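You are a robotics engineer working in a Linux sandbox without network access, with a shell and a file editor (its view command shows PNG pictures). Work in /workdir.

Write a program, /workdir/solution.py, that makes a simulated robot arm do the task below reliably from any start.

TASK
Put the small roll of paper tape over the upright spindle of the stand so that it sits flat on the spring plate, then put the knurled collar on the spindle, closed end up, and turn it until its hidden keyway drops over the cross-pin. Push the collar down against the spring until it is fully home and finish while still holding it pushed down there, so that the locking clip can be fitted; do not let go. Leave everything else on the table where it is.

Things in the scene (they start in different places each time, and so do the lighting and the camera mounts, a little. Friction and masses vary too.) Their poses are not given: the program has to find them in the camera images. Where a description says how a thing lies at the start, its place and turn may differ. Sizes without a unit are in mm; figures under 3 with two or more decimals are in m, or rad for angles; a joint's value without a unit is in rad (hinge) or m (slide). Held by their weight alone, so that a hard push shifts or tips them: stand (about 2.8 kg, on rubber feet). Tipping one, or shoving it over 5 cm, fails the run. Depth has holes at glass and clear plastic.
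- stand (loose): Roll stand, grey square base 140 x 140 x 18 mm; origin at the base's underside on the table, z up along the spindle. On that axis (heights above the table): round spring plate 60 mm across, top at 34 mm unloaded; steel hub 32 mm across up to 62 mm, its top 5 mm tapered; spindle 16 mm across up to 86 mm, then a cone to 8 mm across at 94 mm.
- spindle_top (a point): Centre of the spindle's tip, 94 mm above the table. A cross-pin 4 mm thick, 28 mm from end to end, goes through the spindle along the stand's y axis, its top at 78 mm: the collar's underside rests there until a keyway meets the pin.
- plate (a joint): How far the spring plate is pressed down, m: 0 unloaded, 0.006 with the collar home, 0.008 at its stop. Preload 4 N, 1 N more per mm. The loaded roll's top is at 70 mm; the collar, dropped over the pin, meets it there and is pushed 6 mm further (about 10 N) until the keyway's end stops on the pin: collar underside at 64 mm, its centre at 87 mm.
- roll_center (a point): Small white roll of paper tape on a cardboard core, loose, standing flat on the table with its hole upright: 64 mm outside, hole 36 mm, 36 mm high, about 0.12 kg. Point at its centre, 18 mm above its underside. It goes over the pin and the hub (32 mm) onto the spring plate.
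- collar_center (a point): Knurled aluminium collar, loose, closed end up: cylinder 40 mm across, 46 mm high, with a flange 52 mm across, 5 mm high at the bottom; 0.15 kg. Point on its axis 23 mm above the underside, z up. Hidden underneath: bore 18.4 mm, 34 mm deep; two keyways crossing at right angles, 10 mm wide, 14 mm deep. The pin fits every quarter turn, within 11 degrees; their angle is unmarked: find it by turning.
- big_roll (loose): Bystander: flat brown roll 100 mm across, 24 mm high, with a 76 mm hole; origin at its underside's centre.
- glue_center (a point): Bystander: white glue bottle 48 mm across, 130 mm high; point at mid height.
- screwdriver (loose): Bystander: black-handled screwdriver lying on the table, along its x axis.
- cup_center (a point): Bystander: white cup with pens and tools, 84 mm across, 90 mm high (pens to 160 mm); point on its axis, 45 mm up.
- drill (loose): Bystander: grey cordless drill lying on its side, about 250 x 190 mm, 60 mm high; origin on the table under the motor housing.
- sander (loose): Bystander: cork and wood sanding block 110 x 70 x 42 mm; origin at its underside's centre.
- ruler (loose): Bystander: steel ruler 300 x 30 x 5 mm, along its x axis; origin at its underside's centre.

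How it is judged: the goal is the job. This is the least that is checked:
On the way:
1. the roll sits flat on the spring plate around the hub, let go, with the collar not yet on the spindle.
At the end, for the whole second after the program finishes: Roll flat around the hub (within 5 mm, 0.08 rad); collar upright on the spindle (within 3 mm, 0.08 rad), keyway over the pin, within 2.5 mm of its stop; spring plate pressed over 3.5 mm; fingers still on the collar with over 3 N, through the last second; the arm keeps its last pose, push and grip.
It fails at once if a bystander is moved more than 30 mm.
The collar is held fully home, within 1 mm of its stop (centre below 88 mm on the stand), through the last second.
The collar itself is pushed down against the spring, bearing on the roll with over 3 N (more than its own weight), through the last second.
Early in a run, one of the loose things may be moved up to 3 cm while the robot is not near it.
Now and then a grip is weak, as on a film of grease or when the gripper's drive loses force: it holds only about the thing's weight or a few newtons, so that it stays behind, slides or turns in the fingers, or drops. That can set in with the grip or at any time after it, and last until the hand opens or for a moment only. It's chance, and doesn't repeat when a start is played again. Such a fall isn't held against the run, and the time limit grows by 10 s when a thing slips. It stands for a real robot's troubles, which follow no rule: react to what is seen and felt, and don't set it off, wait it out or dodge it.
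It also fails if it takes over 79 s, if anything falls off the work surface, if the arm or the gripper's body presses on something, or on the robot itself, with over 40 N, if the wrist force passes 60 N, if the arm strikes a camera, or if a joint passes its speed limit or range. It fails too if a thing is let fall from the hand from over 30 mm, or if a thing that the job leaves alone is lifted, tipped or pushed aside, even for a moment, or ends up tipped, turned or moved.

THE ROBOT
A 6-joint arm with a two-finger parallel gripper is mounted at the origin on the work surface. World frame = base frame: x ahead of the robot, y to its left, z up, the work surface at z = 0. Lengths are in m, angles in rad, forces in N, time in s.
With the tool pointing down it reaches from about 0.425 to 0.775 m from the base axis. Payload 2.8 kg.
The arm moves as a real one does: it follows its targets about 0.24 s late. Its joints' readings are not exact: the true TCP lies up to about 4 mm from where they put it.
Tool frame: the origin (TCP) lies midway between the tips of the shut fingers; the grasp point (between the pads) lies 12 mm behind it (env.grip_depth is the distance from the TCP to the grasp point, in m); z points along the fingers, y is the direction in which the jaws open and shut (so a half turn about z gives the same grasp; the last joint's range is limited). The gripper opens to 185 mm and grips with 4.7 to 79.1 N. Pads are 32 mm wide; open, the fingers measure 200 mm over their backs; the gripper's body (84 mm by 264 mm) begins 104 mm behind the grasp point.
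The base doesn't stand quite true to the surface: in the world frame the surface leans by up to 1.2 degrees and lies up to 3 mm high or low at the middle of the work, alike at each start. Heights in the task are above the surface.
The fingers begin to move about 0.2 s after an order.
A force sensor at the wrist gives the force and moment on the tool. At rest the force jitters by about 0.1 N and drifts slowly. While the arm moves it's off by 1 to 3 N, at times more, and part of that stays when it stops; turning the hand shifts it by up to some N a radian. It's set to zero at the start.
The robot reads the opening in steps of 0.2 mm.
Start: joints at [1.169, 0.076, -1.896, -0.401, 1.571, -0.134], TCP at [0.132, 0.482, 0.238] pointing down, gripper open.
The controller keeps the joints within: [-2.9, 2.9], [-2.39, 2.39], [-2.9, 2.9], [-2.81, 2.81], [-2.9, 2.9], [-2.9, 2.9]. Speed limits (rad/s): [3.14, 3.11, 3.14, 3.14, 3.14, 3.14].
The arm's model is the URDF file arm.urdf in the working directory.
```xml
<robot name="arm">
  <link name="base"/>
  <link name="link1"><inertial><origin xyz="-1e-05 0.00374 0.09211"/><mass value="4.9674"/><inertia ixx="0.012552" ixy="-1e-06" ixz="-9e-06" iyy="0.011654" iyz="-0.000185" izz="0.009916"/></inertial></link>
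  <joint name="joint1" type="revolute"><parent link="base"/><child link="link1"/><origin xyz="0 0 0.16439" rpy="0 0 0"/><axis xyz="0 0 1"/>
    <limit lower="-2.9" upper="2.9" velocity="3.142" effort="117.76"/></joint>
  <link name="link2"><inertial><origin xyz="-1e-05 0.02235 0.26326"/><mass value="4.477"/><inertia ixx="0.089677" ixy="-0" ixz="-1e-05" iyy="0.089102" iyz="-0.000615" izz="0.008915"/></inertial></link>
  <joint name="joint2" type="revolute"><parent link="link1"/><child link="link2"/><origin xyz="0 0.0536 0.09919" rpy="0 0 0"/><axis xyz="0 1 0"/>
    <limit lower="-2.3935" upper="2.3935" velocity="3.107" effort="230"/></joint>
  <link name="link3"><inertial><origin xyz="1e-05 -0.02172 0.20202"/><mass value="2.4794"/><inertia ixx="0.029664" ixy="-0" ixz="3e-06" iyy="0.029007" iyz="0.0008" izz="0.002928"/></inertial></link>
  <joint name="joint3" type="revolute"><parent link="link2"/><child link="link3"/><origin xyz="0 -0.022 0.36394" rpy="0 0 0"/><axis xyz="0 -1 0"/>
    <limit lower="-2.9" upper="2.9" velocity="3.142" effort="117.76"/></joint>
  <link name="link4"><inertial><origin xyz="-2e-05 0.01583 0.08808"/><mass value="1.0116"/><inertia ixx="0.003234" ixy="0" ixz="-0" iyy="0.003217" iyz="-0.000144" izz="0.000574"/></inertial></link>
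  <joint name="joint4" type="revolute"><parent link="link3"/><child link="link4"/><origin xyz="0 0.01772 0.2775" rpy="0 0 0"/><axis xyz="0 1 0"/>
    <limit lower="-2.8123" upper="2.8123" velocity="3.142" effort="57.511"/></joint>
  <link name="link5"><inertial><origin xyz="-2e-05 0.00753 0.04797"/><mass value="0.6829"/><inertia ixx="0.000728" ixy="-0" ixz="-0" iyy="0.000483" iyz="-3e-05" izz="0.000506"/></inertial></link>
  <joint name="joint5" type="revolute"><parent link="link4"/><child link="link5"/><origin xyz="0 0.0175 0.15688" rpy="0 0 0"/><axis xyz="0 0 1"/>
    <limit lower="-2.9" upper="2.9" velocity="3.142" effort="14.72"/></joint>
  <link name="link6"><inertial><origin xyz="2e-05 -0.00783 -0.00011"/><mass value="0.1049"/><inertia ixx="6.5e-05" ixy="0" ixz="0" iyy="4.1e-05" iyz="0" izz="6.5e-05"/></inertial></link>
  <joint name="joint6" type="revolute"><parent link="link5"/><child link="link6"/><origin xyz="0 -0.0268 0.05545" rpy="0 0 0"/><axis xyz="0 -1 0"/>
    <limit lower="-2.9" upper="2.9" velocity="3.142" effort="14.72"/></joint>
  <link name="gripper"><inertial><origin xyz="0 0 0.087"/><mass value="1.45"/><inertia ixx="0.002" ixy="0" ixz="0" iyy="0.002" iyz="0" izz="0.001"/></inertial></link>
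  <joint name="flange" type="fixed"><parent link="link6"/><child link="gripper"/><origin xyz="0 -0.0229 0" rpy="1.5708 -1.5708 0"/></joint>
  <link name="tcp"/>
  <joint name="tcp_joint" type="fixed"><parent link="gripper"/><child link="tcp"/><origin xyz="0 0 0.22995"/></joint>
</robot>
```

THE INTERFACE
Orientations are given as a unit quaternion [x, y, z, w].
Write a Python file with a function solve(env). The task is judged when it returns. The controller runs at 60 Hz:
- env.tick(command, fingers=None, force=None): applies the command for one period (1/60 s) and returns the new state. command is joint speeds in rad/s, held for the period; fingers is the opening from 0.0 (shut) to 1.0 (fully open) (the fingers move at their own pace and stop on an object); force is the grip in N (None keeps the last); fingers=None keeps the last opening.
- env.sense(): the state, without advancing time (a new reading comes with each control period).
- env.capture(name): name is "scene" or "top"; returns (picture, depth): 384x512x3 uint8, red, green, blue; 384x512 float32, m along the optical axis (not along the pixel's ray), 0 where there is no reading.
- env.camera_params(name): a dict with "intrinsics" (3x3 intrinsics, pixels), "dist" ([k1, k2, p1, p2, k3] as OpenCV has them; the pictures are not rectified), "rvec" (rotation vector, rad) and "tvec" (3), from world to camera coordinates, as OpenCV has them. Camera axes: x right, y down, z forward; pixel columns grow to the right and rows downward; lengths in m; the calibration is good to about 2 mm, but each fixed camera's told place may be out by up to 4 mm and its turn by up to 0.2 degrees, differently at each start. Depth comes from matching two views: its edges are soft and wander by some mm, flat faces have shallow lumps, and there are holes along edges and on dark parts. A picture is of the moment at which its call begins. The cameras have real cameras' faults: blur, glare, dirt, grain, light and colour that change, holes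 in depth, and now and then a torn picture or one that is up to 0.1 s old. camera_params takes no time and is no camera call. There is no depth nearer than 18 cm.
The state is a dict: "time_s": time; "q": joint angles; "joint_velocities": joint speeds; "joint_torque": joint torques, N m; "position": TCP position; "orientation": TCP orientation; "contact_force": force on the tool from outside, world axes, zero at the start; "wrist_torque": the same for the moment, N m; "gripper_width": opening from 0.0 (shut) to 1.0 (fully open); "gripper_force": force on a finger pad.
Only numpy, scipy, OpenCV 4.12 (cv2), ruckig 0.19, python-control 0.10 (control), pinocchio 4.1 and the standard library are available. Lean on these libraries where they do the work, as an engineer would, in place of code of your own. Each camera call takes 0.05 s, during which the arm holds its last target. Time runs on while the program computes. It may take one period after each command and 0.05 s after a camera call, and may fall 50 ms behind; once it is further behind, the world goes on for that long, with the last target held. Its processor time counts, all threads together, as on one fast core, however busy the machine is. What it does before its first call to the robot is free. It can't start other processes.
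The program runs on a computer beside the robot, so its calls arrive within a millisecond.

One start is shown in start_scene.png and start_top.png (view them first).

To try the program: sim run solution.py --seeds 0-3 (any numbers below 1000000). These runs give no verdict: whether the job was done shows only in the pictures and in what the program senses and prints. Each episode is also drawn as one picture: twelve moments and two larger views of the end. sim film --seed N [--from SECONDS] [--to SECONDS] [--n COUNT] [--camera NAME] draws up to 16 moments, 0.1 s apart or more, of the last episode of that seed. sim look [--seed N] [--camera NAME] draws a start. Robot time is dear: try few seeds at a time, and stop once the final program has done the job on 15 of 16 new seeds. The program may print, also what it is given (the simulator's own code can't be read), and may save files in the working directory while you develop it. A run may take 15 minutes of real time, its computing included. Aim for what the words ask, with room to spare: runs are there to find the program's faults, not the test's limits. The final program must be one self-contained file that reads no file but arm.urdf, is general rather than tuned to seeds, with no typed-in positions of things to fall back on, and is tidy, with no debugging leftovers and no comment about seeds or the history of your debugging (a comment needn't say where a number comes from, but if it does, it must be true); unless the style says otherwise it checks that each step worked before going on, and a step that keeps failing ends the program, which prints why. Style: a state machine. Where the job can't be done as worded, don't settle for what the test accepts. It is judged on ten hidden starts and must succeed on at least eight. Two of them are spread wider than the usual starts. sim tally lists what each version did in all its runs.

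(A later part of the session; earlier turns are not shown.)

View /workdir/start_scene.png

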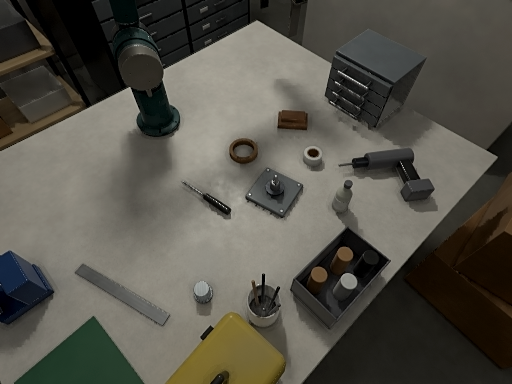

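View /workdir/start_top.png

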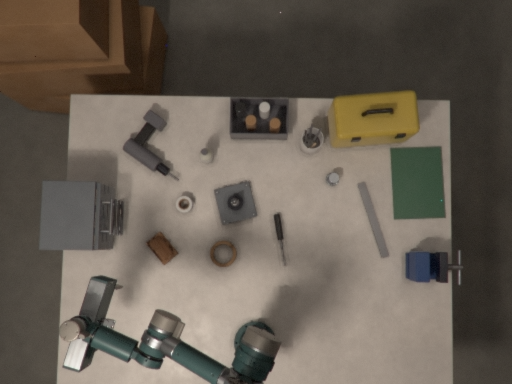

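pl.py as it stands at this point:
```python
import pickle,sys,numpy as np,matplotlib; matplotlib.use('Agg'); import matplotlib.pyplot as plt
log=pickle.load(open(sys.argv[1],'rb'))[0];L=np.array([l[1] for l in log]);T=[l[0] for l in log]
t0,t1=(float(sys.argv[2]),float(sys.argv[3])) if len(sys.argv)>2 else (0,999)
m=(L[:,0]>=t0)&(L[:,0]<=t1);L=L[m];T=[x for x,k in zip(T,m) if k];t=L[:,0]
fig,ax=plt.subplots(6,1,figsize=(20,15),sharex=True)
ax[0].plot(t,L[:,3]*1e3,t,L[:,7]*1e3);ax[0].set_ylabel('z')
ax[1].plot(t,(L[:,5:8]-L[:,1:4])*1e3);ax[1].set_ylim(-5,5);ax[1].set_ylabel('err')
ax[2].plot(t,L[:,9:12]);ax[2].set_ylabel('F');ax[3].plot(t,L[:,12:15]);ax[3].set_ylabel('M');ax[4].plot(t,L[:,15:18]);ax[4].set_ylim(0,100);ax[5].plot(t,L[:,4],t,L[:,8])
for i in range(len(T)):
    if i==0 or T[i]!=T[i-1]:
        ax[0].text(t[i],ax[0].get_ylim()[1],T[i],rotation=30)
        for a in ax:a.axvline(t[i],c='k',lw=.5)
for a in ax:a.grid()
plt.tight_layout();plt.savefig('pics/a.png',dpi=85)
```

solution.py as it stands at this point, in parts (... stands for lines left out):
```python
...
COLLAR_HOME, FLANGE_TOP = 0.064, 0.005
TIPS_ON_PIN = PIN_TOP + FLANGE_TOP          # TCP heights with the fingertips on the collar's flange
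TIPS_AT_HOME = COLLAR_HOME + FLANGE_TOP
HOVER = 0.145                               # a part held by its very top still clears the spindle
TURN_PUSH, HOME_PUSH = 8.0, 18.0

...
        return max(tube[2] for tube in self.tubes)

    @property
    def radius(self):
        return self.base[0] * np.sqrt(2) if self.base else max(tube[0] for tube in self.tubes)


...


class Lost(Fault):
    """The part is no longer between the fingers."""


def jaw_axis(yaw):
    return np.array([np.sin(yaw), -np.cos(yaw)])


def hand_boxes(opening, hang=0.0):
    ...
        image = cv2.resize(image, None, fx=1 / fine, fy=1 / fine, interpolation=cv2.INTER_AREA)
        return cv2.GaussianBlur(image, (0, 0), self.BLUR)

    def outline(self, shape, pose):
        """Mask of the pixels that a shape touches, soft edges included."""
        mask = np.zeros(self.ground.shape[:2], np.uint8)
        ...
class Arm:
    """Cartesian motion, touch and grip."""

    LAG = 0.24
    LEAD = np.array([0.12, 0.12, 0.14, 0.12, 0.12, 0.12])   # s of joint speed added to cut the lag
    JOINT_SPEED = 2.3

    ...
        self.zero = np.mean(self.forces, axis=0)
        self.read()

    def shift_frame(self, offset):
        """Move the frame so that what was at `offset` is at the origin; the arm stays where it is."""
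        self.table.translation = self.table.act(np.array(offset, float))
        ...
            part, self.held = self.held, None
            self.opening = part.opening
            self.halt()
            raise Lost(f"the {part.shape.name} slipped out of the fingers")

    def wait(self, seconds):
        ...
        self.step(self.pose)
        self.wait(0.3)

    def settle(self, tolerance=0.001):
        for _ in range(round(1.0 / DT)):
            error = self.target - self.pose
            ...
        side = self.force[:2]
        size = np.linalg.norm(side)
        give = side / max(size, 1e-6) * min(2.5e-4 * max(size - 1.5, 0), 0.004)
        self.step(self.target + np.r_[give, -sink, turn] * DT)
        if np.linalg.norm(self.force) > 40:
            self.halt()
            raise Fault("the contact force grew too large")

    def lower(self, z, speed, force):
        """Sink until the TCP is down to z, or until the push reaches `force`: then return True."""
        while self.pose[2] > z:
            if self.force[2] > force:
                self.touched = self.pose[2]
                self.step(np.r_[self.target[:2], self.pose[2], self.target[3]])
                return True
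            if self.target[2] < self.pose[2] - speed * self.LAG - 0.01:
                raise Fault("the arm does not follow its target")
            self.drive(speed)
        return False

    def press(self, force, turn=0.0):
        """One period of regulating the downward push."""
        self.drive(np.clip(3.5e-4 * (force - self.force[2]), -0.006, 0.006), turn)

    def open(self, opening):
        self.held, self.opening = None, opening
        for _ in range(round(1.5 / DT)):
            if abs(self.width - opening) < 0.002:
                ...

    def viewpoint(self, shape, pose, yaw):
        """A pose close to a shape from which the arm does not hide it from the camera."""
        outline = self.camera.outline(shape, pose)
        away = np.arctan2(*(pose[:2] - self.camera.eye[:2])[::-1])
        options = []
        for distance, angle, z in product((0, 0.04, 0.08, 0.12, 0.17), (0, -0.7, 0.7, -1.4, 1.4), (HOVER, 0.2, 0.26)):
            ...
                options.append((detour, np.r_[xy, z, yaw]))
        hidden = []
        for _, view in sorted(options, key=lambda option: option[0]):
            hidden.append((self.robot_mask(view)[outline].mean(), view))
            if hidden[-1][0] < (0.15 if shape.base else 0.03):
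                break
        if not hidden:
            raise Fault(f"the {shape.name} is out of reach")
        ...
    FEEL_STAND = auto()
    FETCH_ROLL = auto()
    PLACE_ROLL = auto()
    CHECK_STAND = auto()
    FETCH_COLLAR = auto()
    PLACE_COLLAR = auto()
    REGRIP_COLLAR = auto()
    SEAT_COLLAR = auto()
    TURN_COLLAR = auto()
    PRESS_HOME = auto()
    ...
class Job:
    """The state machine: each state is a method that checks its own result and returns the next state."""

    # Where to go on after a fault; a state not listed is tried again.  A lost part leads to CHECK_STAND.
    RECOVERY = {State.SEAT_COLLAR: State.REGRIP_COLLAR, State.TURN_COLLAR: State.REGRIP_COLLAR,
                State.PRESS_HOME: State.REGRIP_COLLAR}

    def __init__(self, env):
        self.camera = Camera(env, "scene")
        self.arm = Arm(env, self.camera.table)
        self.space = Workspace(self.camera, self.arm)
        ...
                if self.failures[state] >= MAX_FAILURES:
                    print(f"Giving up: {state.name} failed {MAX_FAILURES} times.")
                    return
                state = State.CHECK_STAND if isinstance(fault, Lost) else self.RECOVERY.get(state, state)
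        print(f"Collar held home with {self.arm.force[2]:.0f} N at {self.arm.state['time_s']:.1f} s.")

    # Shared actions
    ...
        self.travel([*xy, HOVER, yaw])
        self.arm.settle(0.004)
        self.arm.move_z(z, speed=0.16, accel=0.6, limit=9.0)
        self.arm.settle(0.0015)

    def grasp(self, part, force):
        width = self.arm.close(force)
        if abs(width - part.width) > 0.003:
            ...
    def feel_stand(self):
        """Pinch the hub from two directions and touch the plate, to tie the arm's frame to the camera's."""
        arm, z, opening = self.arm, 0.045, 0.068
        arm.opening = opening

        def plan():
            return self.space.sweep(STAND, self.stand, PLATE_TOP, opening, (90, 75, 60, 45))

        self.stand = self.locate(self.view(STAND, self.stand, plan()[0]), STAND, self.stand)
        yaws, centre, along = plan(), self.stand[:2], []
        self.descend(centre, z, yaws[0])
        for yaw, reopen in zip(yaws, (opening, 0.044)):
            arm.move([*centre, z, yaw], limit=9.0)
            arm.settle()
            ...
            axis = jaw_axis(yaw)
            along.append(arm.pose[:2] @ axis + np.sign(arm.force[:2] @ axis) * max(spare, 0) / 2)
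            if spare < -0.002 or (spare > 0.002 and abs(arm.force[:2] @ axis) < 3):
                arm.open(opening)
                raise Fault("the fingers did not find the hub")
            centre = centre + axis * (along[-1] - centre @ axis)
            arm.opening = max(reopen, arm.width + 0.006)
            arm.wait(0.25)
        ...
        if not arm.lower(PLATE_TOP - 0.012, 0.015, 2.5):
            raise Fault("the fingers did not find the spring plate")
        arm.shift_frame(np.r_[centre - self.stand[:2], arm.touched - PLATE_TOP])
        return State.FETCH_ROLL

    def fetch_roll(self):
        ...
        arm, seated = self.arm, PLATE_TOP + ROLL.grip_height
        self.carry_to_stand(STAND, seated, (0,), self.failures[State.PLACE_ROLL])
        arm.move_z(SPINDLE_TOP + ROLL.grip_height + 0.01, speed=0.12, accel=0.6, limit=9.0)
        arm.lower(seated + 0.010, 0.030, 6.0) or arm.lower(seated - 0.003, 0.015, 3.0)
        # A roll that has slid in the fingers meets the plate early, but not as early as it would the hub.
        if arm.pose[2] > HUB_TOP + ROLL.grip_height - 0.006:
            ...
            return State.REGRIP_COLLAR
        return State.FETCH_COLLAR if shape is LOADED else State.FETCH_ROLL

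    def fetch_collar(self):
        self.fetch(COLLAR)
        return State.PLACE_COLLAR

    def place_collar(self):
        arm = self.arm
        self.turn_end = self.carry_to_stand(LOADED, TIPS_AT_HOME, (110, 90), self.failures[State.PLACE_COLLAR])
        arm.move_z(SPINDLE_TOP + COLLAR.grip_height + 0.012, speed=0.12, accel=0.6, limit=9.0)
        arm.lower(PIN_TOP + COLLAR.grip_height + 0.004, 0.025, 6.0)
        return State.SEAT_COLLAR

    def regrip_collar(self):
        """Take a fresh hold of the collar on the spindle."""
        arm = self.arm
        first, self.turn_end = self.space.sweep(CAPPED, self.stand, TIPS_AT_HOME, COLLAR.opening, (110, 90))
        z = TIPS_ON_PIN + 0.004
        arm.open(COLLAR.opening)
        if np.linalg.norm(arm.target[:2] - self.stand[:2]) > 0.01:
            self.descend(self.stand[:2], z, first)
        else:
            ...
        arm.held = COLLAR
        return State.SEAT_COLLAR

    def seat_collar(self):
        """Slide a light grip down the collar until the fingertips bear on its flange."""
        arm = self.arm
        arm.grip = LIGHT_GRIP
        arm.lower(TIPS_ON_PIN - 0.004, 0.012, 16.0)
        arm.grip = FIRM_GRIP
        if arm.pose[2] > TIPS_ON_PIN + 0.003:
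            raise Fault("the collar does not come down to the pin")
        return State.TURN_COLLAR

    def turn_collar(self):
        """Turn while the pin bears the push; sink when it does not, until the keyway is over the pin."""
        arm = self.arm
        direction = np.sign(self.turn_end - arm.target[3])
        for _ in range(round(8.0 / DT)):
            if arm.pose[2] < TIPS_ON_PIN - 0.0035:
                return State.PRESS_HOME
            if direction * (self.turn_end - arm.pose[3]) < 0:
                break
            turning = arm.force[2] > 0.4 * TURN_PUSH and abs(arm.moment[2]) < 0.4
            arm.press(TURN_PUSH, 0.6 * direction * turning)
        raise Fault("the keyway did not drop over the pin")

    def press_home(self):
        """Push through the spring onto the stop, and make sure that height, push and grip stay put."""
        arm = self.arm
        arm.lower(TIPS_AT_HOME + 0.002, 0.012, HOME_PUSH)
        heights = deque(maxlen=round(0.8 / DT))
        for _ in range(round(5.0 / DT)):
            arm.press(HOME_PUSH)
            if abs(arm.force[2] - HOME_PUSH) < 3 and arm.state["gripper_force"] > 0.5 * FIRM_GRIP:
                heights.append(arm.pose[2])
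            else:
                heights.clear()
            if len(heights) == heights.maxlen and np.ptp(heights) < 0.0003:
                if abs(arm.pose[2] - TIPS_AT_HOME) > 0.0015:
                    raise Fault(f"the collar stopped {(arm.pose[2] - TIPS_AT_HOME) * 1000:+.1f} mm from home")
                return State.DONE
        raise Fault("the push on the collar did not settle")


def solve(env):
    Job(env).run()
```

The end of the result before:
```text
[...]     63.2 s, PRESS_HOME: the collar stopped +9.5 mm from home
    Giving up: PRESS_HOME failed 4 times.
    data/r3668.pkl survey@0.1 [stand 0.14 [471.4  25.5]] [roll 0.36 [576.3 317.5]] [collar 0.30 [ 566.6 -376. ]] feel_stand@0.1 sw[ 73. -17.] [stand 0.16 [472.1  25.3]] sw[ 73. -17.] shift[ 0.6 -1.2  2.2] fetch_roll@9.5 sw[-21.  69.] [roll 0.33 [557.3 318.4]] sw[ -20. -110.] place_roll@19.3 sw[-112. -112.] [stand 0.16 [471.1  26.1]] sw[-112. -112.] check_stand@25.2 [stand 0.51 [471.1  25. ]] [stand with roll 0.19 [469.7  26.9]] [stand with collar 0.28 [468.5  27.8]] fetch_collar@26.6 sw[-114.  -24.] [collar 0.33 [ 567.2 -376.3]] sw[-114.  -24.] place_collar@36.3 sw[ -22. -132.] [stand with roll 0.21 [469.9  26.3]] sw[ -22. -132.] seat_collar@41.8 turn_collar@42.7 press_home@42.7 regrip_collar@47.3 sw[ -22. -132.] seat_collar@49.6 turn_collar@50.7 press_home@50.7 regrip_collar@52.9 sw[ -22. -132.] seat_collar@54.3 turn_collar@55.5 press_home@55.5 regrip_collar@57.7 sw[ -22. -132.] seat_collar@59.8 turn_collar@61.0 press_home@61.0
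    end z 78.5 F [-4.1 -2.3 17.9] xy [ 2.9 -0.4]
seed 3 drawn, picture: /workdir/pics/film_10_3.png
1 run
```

```bash
cd /workdir; python pl.py data/r3668.pkl 39 54; cp pics/a.png pics/b.png; python pl.py data/r3668.pkl 0 40
```

View /workdir/pics/a.png

View /workdir/pics/b.png

View /workdir/pics/film_10_3.png

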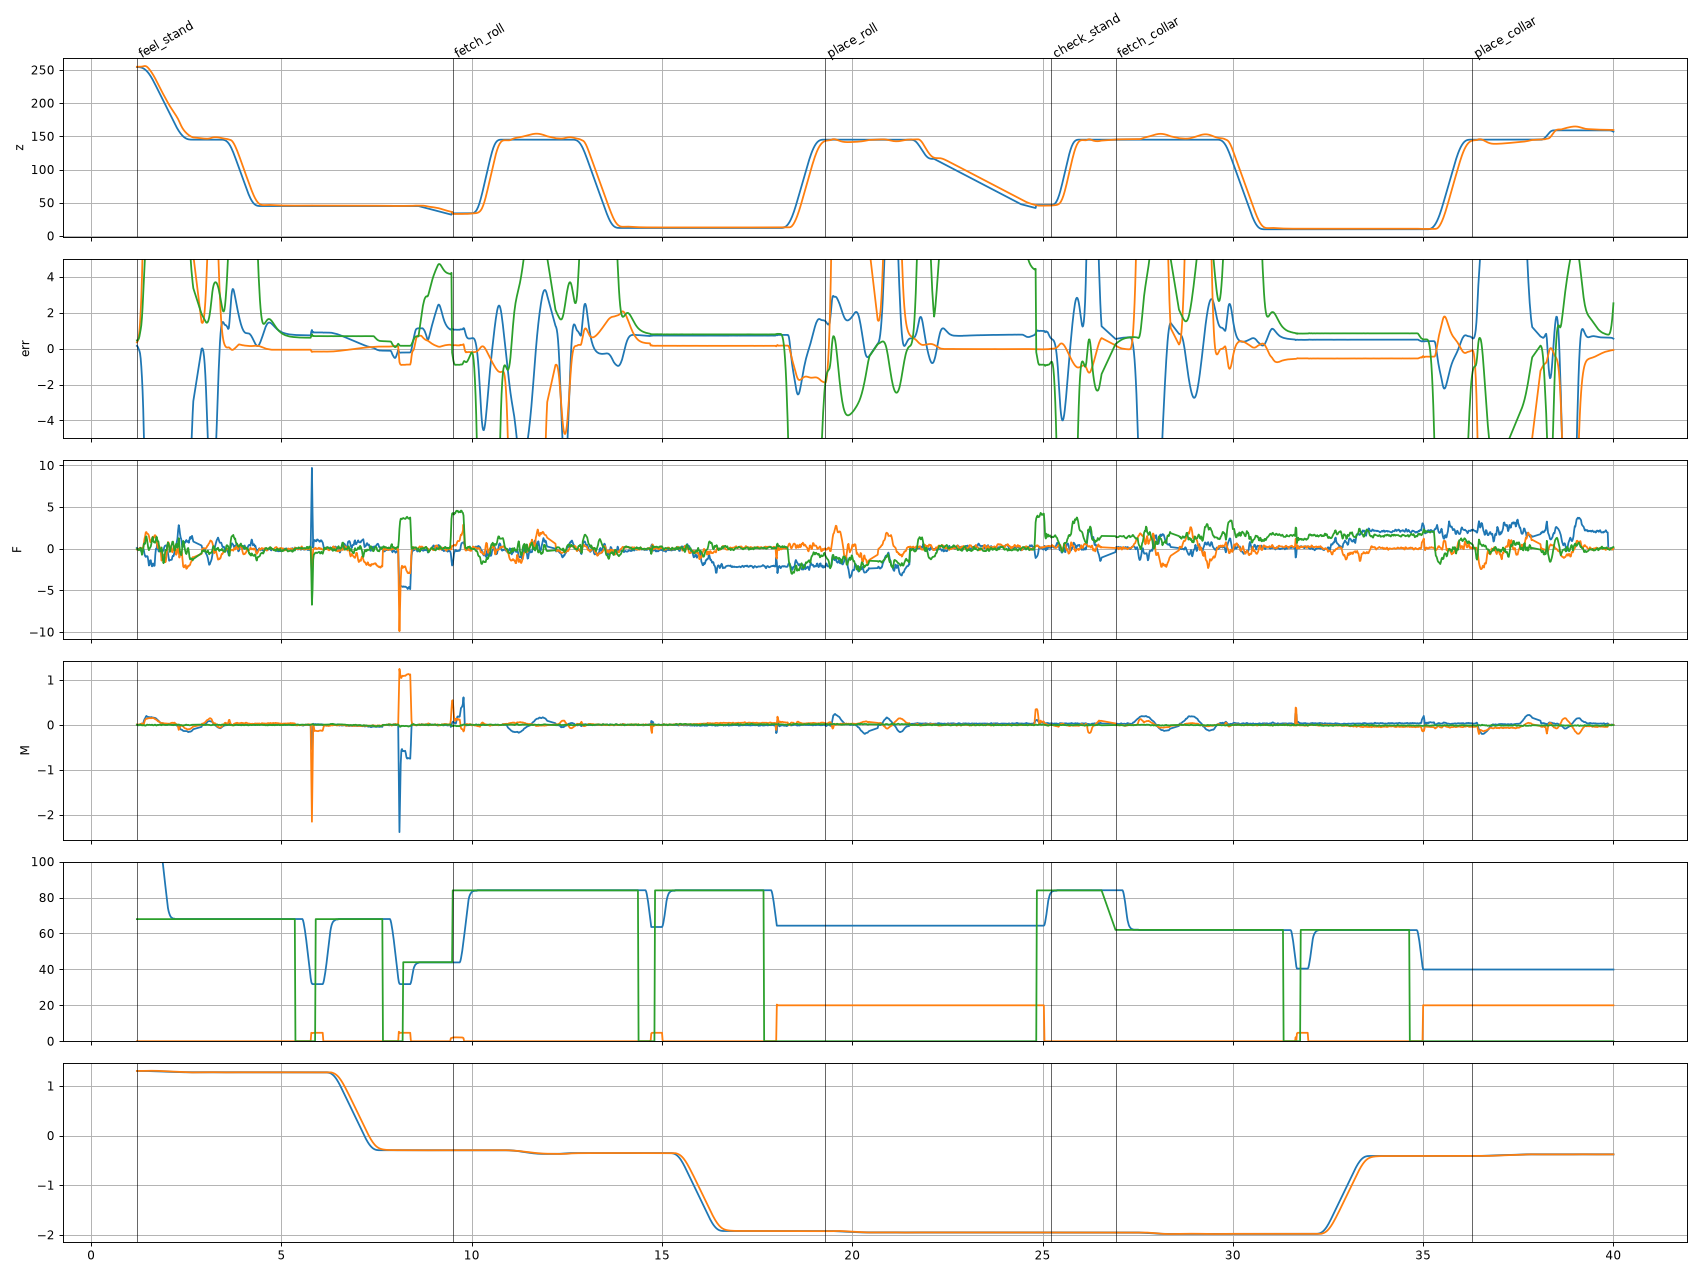

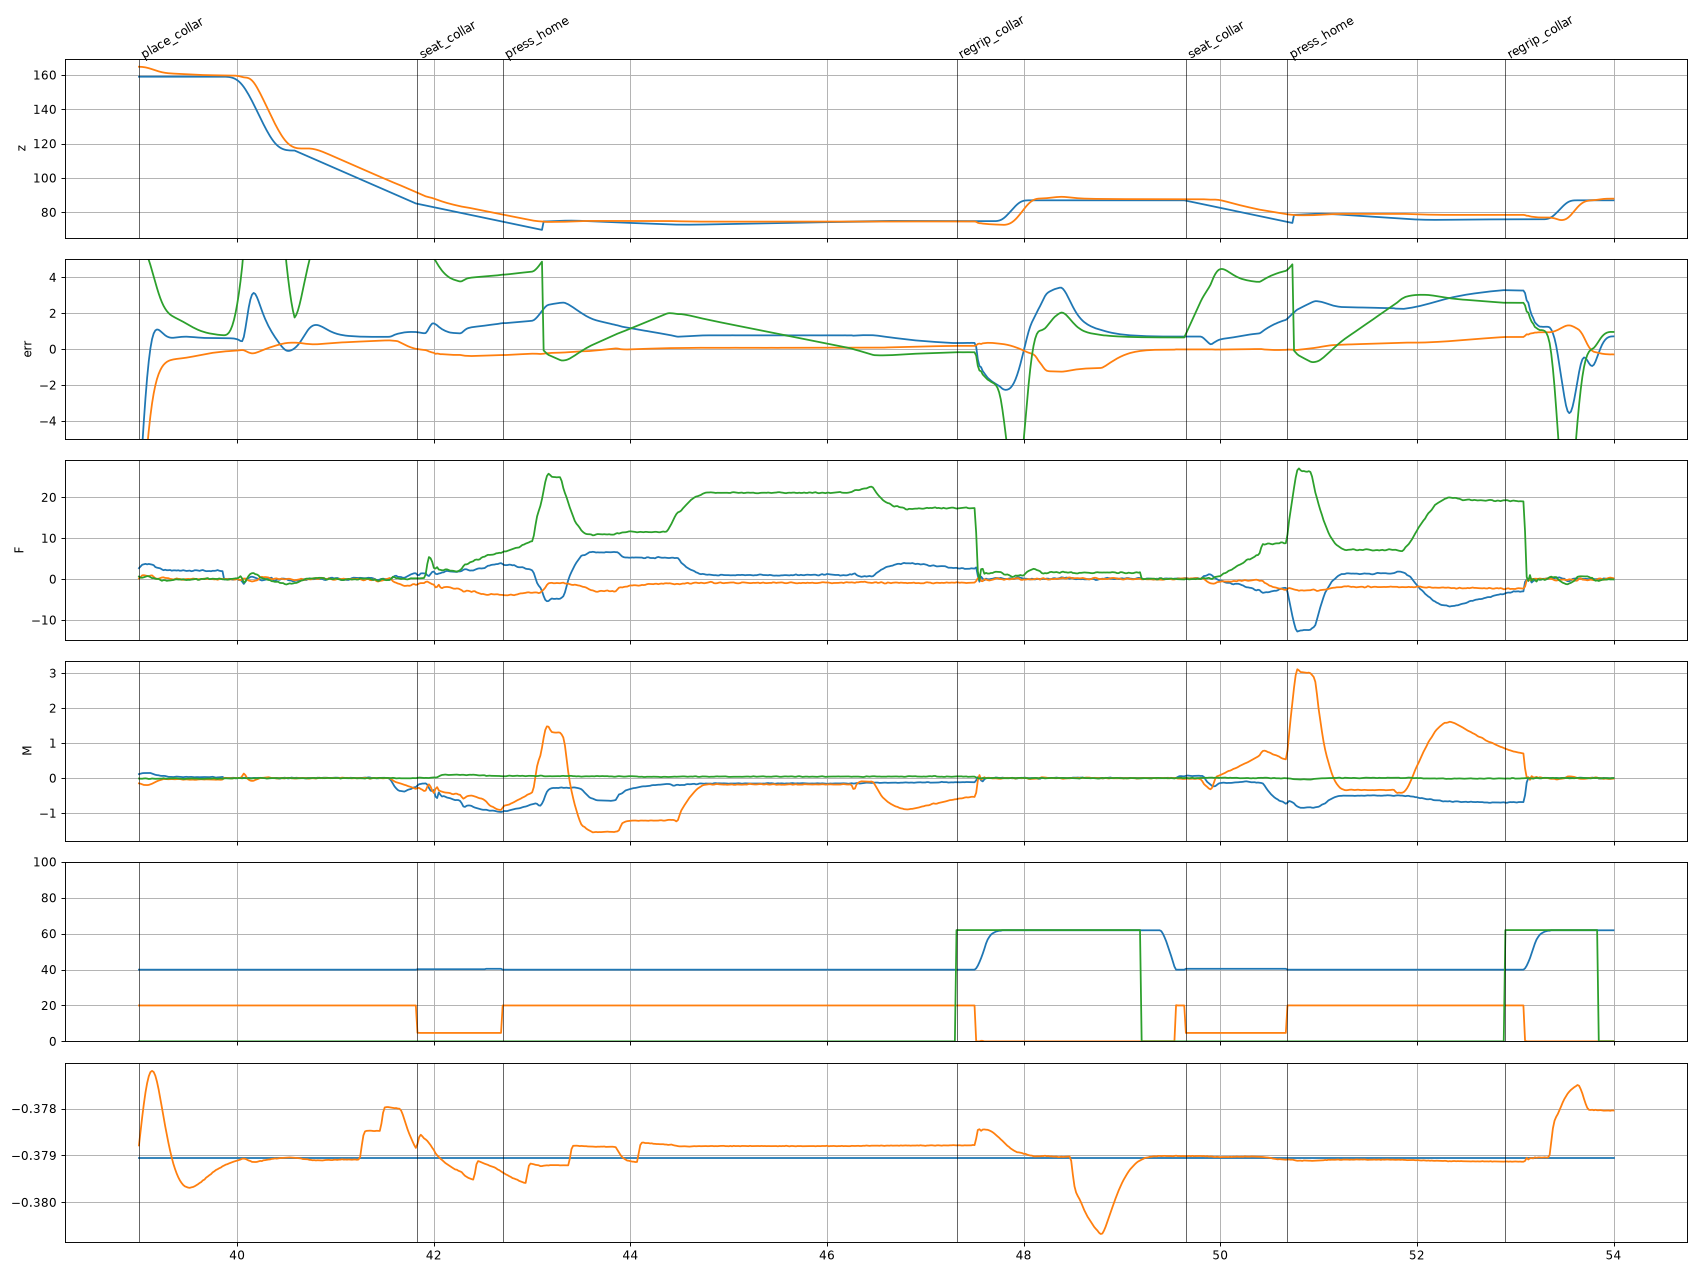

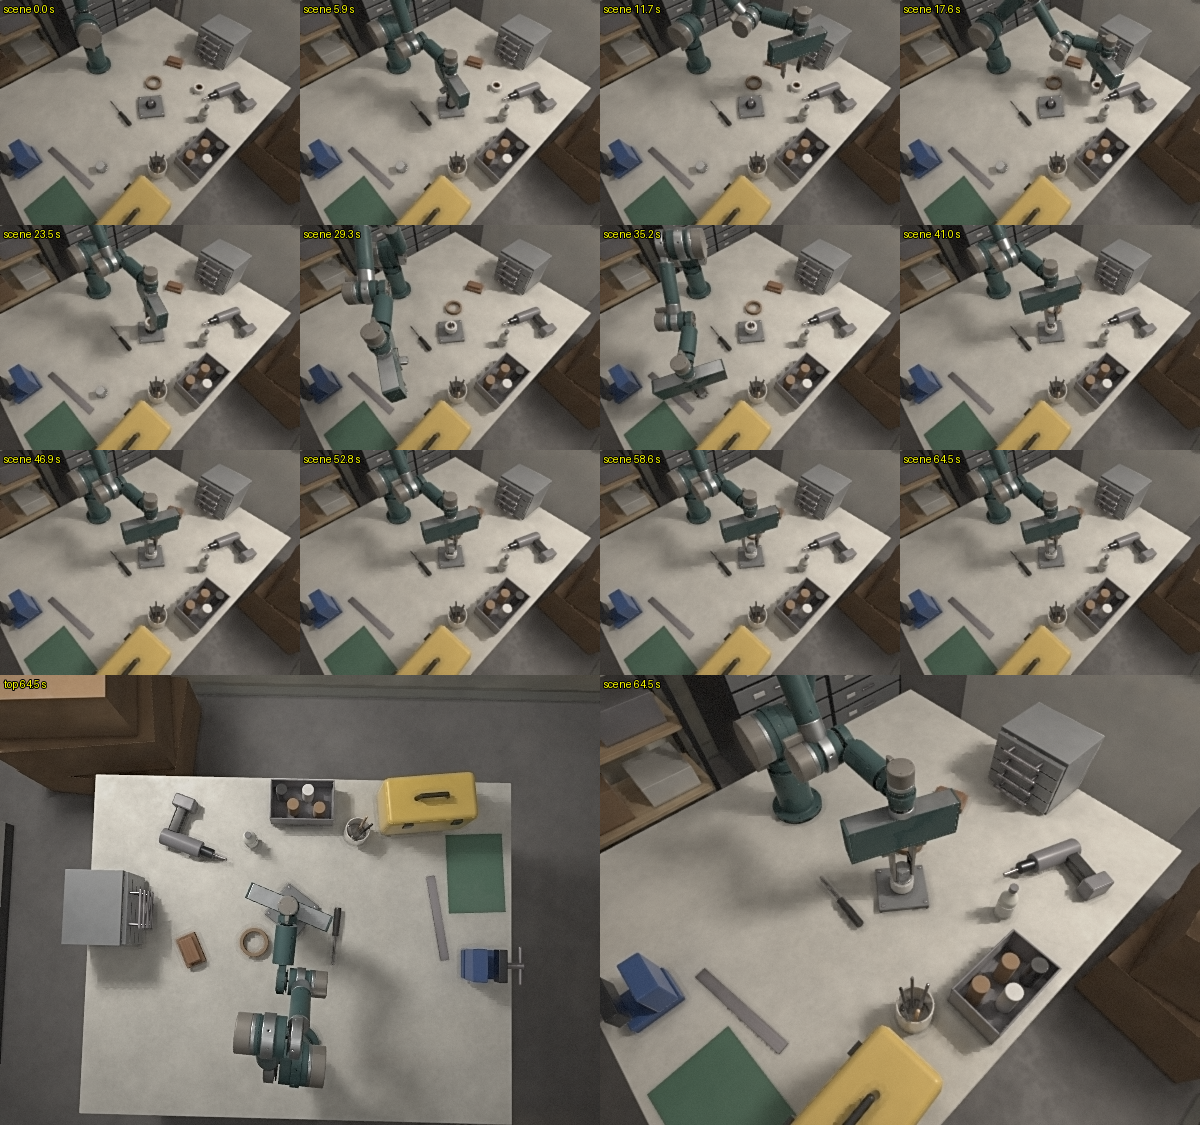

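```bash
cd /workdir; cat > ed.py <<'E'
import re
s=open('solution.py').read()
def rep(a,b,n=1):
    global s
    assert s.count(a)>=1,a
    s=s.replace(a,b) if n==0 else s.replace(a,b,n)
def between(a,b,new):
    global s
    i=s.index(a);j=s.index(b,i);s=s[:i]+new+s[j:]
def save(): open('solution.py','w').write(s)
E
cat > e1.py <<'E'
from ed import *
rep('''    LAG = 0.24
''','''    STIFFNESS = 8000.0                                      # of the arm under a vertical load, N/m
''')
rep('''    def shift_frame(''','''    def trim(self):
        """At rest and free: take up the small standing difference between target and measured pose."""
        self.q_goal = self.q_sent = np.array(self.state["q"])
        self.target = self.pose.copy()

    def shift_frame(''')
between('    def settle(','    def move(','''    def settle(self, tolerance=0.0015):
        for _ in range(round(0.8 / DT)):
            error = self.target - self.pose
            if np.linalg.norm(error[:3]) < tolerance and abs(error[3]) < 0.02:
                return
            self.step(self.target)

''')
rep("np.r_[give, -sink, turn] * DT)","np.r_[give, -sink, turn] * DT, lead=True)")
between('    def lower(','    def open(','''    def lower(self, z, speed, force):
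        """Sink until the TCP is down to z or the push reaches `force`; returns the height of contact, if any."""
        while self.pose[2] > z:
            if self.force[2] > force:
                touched = self.pose[2]
                self.step(np.r_[self.target[:2], touched - force / self.STIFFNESS, self.target[3]])
                return touched
            if self.target[2] < self.pose[2] - 0.02:
                raise Fault("the arm does not follow its target")
            self.drive(speed)
        return None

    def press(self, force, turn=0.0):
        """One period of building up a push.  The joints stick when reversed, so a small excess is left alone."""
        lack = force - self.force[2]
        self.drive(np.clip(8e-4 * (lack if lack > 0 else min(lack + 12, 0)), -0.004, 0.008), turn)

''')
rep('''    def outline(self, shape, pose):''','''    def best_match(self, heights, shapes, pose):
        """Which of some shapes has the tubes seen at a pose, and the mean difference in height."""
        window = self.window(shapes[-1], pose)
        core = self.outline(shapes[-1].core, pose)[window] & np.isfinite(heights[window])
        if not core.any():
            return None, np.inf
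        errors = [np.abs(self.render(shape, pose, window) - heights[window])[core].mean() for shape in shapes]
        return shapes[np.argmin(errors)], min(errors)

    def outline(self, shape, pose):''')
rep('''    @property
    def radius(self):''','''    @property
    def core(self):
        return Shape(self.name, self.tubes)

    @property
    def radius(self):''')
rep("        outline = self.camera.outline(shape, pose)\n        away","        whole, core = self.camera.outline(shape, pose), self.camera.outline(shape.core, pose)\n        away")
rep('''            hidden.append((self.robot_mask(view)[outline].mean(), view))
            if hidden[-1][0] < (0.15 if shape.base else 0.03):
''','''            mask = self.robot_mask(view)
            hidden.append((max(mask[core].mean(), mask[whole].mean() / 4), view))
            if hidden[-1][0] < 0.03:
''')
rep("    CHECK_STAND = auto()\n","    CHECK_ROLL = auto()\n")
rep("    REGRIP_COLLAR = auto()\n","    FIND_COLLAR = auto()\n    REGRIP_COLLAR = auto()\n")
rep('''    """The part is no longer between the fingers."""
''','''    """The part is no longer between the fingers."""

    def __init__(self, part):
        super().__init__(f"the {part.shape.name} slipped out of the fingers")
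        self.part = part
''')
rep('''raise Lost(f"the {part.shape.name} slipped out of the fingers")''','raise Lost(part)')
between("    # Where to go on after","    def __init__(self, env):\n        self.camera","""    # Where to go on after a fault; a state not listed is tried again.
    RECOVERY = {State.SEAT_COLLAR: State.PLACE_COLLAR, State.TURN_COLLAR: State.REGRIP_COLLAR,
                State.PRESS_HOME: State.REGRIP_COLLAR}
    AFTER_LOSS = {ROLL: State.CHECK_ROLL, COLLAR: State.FIND_COLLAR}

""")
rep('''                state = State.CHECK_STAND if isinstance(fault, Lost) else self.RECOVERY.get(state, state)
''','''                if isinstance(fault, Lost):
                    self.seen[fault.part] = np.r_[self.arm.pose[:2], 0]
                    state = self.AFTER_LOSS[fault.part]
                else:
                    state = self.RECOVERY.get(state, state)
''')
rep('''        self.arm.settle(0.0015)

''','''        self.arm.settle(0.002)

    def on_spindle(self, shapes):
        """Which of the shapes the stand now has."""
        heights = self.view(shapes[-1], self.stand, self.arm.target[3])
        misfit, pose = min((self.camera.find(heights, shape, self.stand) for shape in shapes), key=lambda fit: fit[0])
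        if misfit > Camera.GOOD_FIT:
            raise Fault("the stand is not to be seen where it was")
        self.track_stand(pose)
        shape, error = self.camera.best_match(heights, shapes, pose)
        if error > 0.007:
            raise Fault("something lies askew on the stand")
        return shape

''')
between("        for yaw, reopen in","        return State.FETCH_ROLL","""        for yaw in yaws:
            arm.open(opening)
            arm.move([*centre, z, yaw], limit=9.0)
            arm.settle(0.002)
            if along:
                arm.trim()
            arm.tare()
            # An off-centre hub stalls the fingers early, and its push on the wrist tells on which side.
            spare = arm.close(LIGHT_GRIP) - HUB_WIDTH
            push = arm.force[:2] @ jaw_axis(yaw)
            if spare < -0.002 or (spare > 0.002 and abs(push) < 3):
                raise Fault("the fingers did not find the hub")
            along.append(arm.pose[:2] @ jaw_axis(yaw) + np.sign(push) * max(spare, 0) / 2)
        centre = np.linalg.solve([jaw_axis(yaw) for yaw in yaws], along)
        arm.open(max(0.044, arm.width + 0.004))
        arm.move([*centre, z, yaws[1]])
        arm.open(0.044)
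        arm.tare()
        plate = arm.lower(PLATE_TOP - 0.012, 0.015, 2.5)
        if plate is None:
            raise Fault("the fingers did not find the spring plate")
        arm.shift_frame(np.r_[centre - self.stand[:2], plate - PLATE_TOP])
""")
rep("        arm.opening = opening\n\n        def plan","        arm.open(opening)\n\n        def plan")
between("        arm.lower(seated + 0.010","    def fetch_collar","""        if arm.lower(seated + 0.008, 0.030, 6.0) is None:
            arm.lower(seated - 0.003, 0.015, 3.0)
        # A roll that has slid in the fingers meets the plate early, but not as early as it would the hub.
        if arm.pose[2] > HUB_TOP + ROLL.grip_height - 0.006:
            raise Fault("the roll caught on the pin or the hub")
        arm.open(ROLL.opening)
        return State.CHECK_ROLL

    def check_roll(self):
        return State.FETCH_COLLAR if self.on_spindle((STAND, LOADED)) is LOADED else State.FETCH_ROLL

""")
between("    def place_collar","    def regrip_collar",'''    def place_collar(self):
        arm, on_pin = self.arm, PIN_TOP + COLLAR.grip_height
        jams = self.failures[State.PLACE_COLLAR] + self.failures[State.SEAT_COLLAR]
        self.turn_end = self.carry_to_stand(LOADED, TIPS_AT_HOME, (110, 90), jams)
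        arm.move_z(SPINDLE_TOP + COLLAR.grip_height + 0.012, speed=0.12, accel=0.6, limit=9.0)
        if arm.lower(on_pin + 0.005, 0.025, 7.0) is not None:
            return State.SEAT_COLLAR
        return State.TURN_COLLAR

    def find_collar(self):
        """After a slip, the collar is either on the spindle or on the table."""
        return State.REGRIP_COLLAR if self.on_spindle((LOADED, CAPPED)) is CAPPED else State.FETCH_COLLAR

''')
between("    def seat_collar","def solve(",'''    def seat_collar(self):
        """Slide a light grip down the collar until the fingertips bear on its flange."""
        arm = self.arm
        arm.grip = LIGHT_GRIP
        arm.lower(KEYED, 0.012, 15.0)
        arm.grip = FIRM_GRIP
        if arm.pose[2] > TIPS_ON_PIN + 0.008:
            raise Fault("the collar caught on the spindle's tip")
        return State.TURN_COLLAR

    def turn_collar(self):
        """Turn while the pin bears the push; sink when it does not, until the keyway is over the pin."""
        arm = self.arm
        direction = np.sign(self.turn_end - arm.target[3])
        for _ in range(round(8.0 / DT)):
            if arm.pose[2] < KEYED:
                return State.PRESS_HOME
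            if direction * (self.turn_end - arm.pose[3]) < 0:
                break
            free = abs(arm.moment[2]) < 0.35
            on_pin = arm.force[2] > 0.5 * TURN_PUSH and arm.pose[2] > TIPS_ON_PIN - 0.0015
            arm.press(TURN_PUSH, 0.6 * direction * (free and on_pin))
        raise Fault("the keyway did not drop over the pin")

    def press_home(self):
        """Push through the spring onto the stop, and make sure that height, push and grip stay put.

        The grip is light at first, so that the fingertips slide onto the flange: the push then does not
        depend on friction, and the TCP's height is the collar's.
        """
        arm = self.arm
        arm.grip = LIGHT_GRIP
        arm.lower(TIPS_AT_HOME + 0.001, 0.008, HOME_PUSH)
        heights = deque(maxlen=round(0.8 / DT))
        for _ in range(round(5.0 / DT)):
            arm.press(HOME_PUSH)
            pushing = arm.force[2] > HOME_PUSH - 2
            if pushing:
                arm.grip = FIRM_GRIP
            if pushing and arm.state["gripper_force"] > 0.75 * FIRM_GRIP:
                heights.append(arm.pose[2])
            else:
                heights.clear()
            if len(heights) == heights.maxlen and np.ptp(heights) < 0.0003:
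                if abs(arm.pose[2] - TIPS_AT_HOME) > 0.0015:
                    raise Fault(f"the collar stopped {(arm.pose[2] - TIPS_AT_HOME) * 1000:+.1f} mm from home")
                return State.DONE
        raise Fault("the push on the collar did not settle")


''')
rep("HOVER = 0.145 ","KEYED = TIPS_ON_PIN - 0.004                 # a height reached only with the keyway over the pin\nHOVER = 0.145 ")
rep("8.0, 18.0","9.0, 19.0")
save()
E
python e1.py
cat >> dbg_tail.py <<'E'
_bm=Camera.best_match
def _b(s,h,shapes,pose):
    _ev.append('bm%s'%np.round([_bm(s,h,shapes,pose)[1]*1e3]+[_bm(s,h,(x,),pose)[1]*1e3 for x in shapes],1));return _bm(s,h,shapes,pose)
Camera.best_match=_b
E
cat solution.py dbg_tail.py > dbg.py; sim run dbg.py --seeds 0-1
```

```text
seed 0: ran (27.25 s, 0.87 s of it while the program computed)
  peaks (forces smoothed over 0.04 s; joint_speed as a share of its limit): {'wrist_N': 7.52, 'joint_speed': 0.51}
  printed:
    8.5 s, FEEL_STAND: the hand met something on its way
    14.3 s, FEEL_STAND: the hand met something on its way
    20.2 s, FEEL_STAND: the hand met something on its way
    25.9 s, FEEL_STAND: the hand met something on its way
    Giving up: FEEL_STAND failed 4 times.
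    data/r6605.pkl survey@0.1 [stand 0.16 [ 516.6 -136.5]] [roll 0.24 [609.4 228.1]] [collar 0.27 [ 463.8 -268.6]] feel_stand@0.1 sw[ 45. -45.] [stand 0.19 [ 516.1 -136.6]] sw[ 45. -45.] feel_stand@8.5 sw[-45.  45.] [stand 0.17 [ 515.5 -136.2]] sw[-45.  45.] feel_stand@14.3 sw[ 30. -60.] [stand 0.17 [ 515.7 -136.1]] sw[ 30. -60.] feel_stand@20.2 sw[-45.  45.] [stand 0.18 [ 515.3 -135.2]] sw[-45.  45.]
    end z 45.3 F [-0.1  9.7  0.9] xy [ 0.4 -0.2]
seed 1: ran (45.63 s, 0.82 s of it while the program computed)
  peaks (forces smoothed over 0.04 s; joint_speed as a share of its limit): {'wrist_N': 21.68, 'joint_speed': 0.51}
  printed:
    Collar held home with 22 N at 44.3 s.
    data/r0284.pkl survey@0.1 [stand 0.21 [656.6 139.3]] [roll 0.20 [562.9 320.7]] [collar 0.30 [ 567.1 -374.4]] feel_stand@0.1 sw[ 77. -13.] [stand 0.20 [656.9 139.3]] sw[ 77. -13.] shift[ 0.4 -1.7 -1.3] fetch_roll@10.3 sw[ -15. -105.] [roll 0.15 [555.6 301.8]] sw[ -16. -106.] place_roll@18.4 sw[-108. -108.] [stand 0.20 [657.6 140.1]] sw[-108. -108.] check_roll@23.8 [stand 0.74 [656.1 139.7]] [stand with roll 0.25 [656.6 140.7]] bm[ 2.8 15.9  2.8] fetch_collar@25.3 sw[-108.  -18.] [collar 0.28 [ 568.1 -374.9]] sw[-108.  -18.] place_collar@34.1 sw[ -18. -128.] [stand with roll 0.25 [657.  139.7]] sw[ -18. -128.] turn_collar@39.6 press_home@41.8
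    end z 68.6 F [-5.3 -2.  21.6] xy [ 1.1 -0.1]
seed 0 drawn, picture: /workdir/pics/film_12_0.png
seed 1 drawn, picture: /workdir/pics/film_12_1.png
2 run
```

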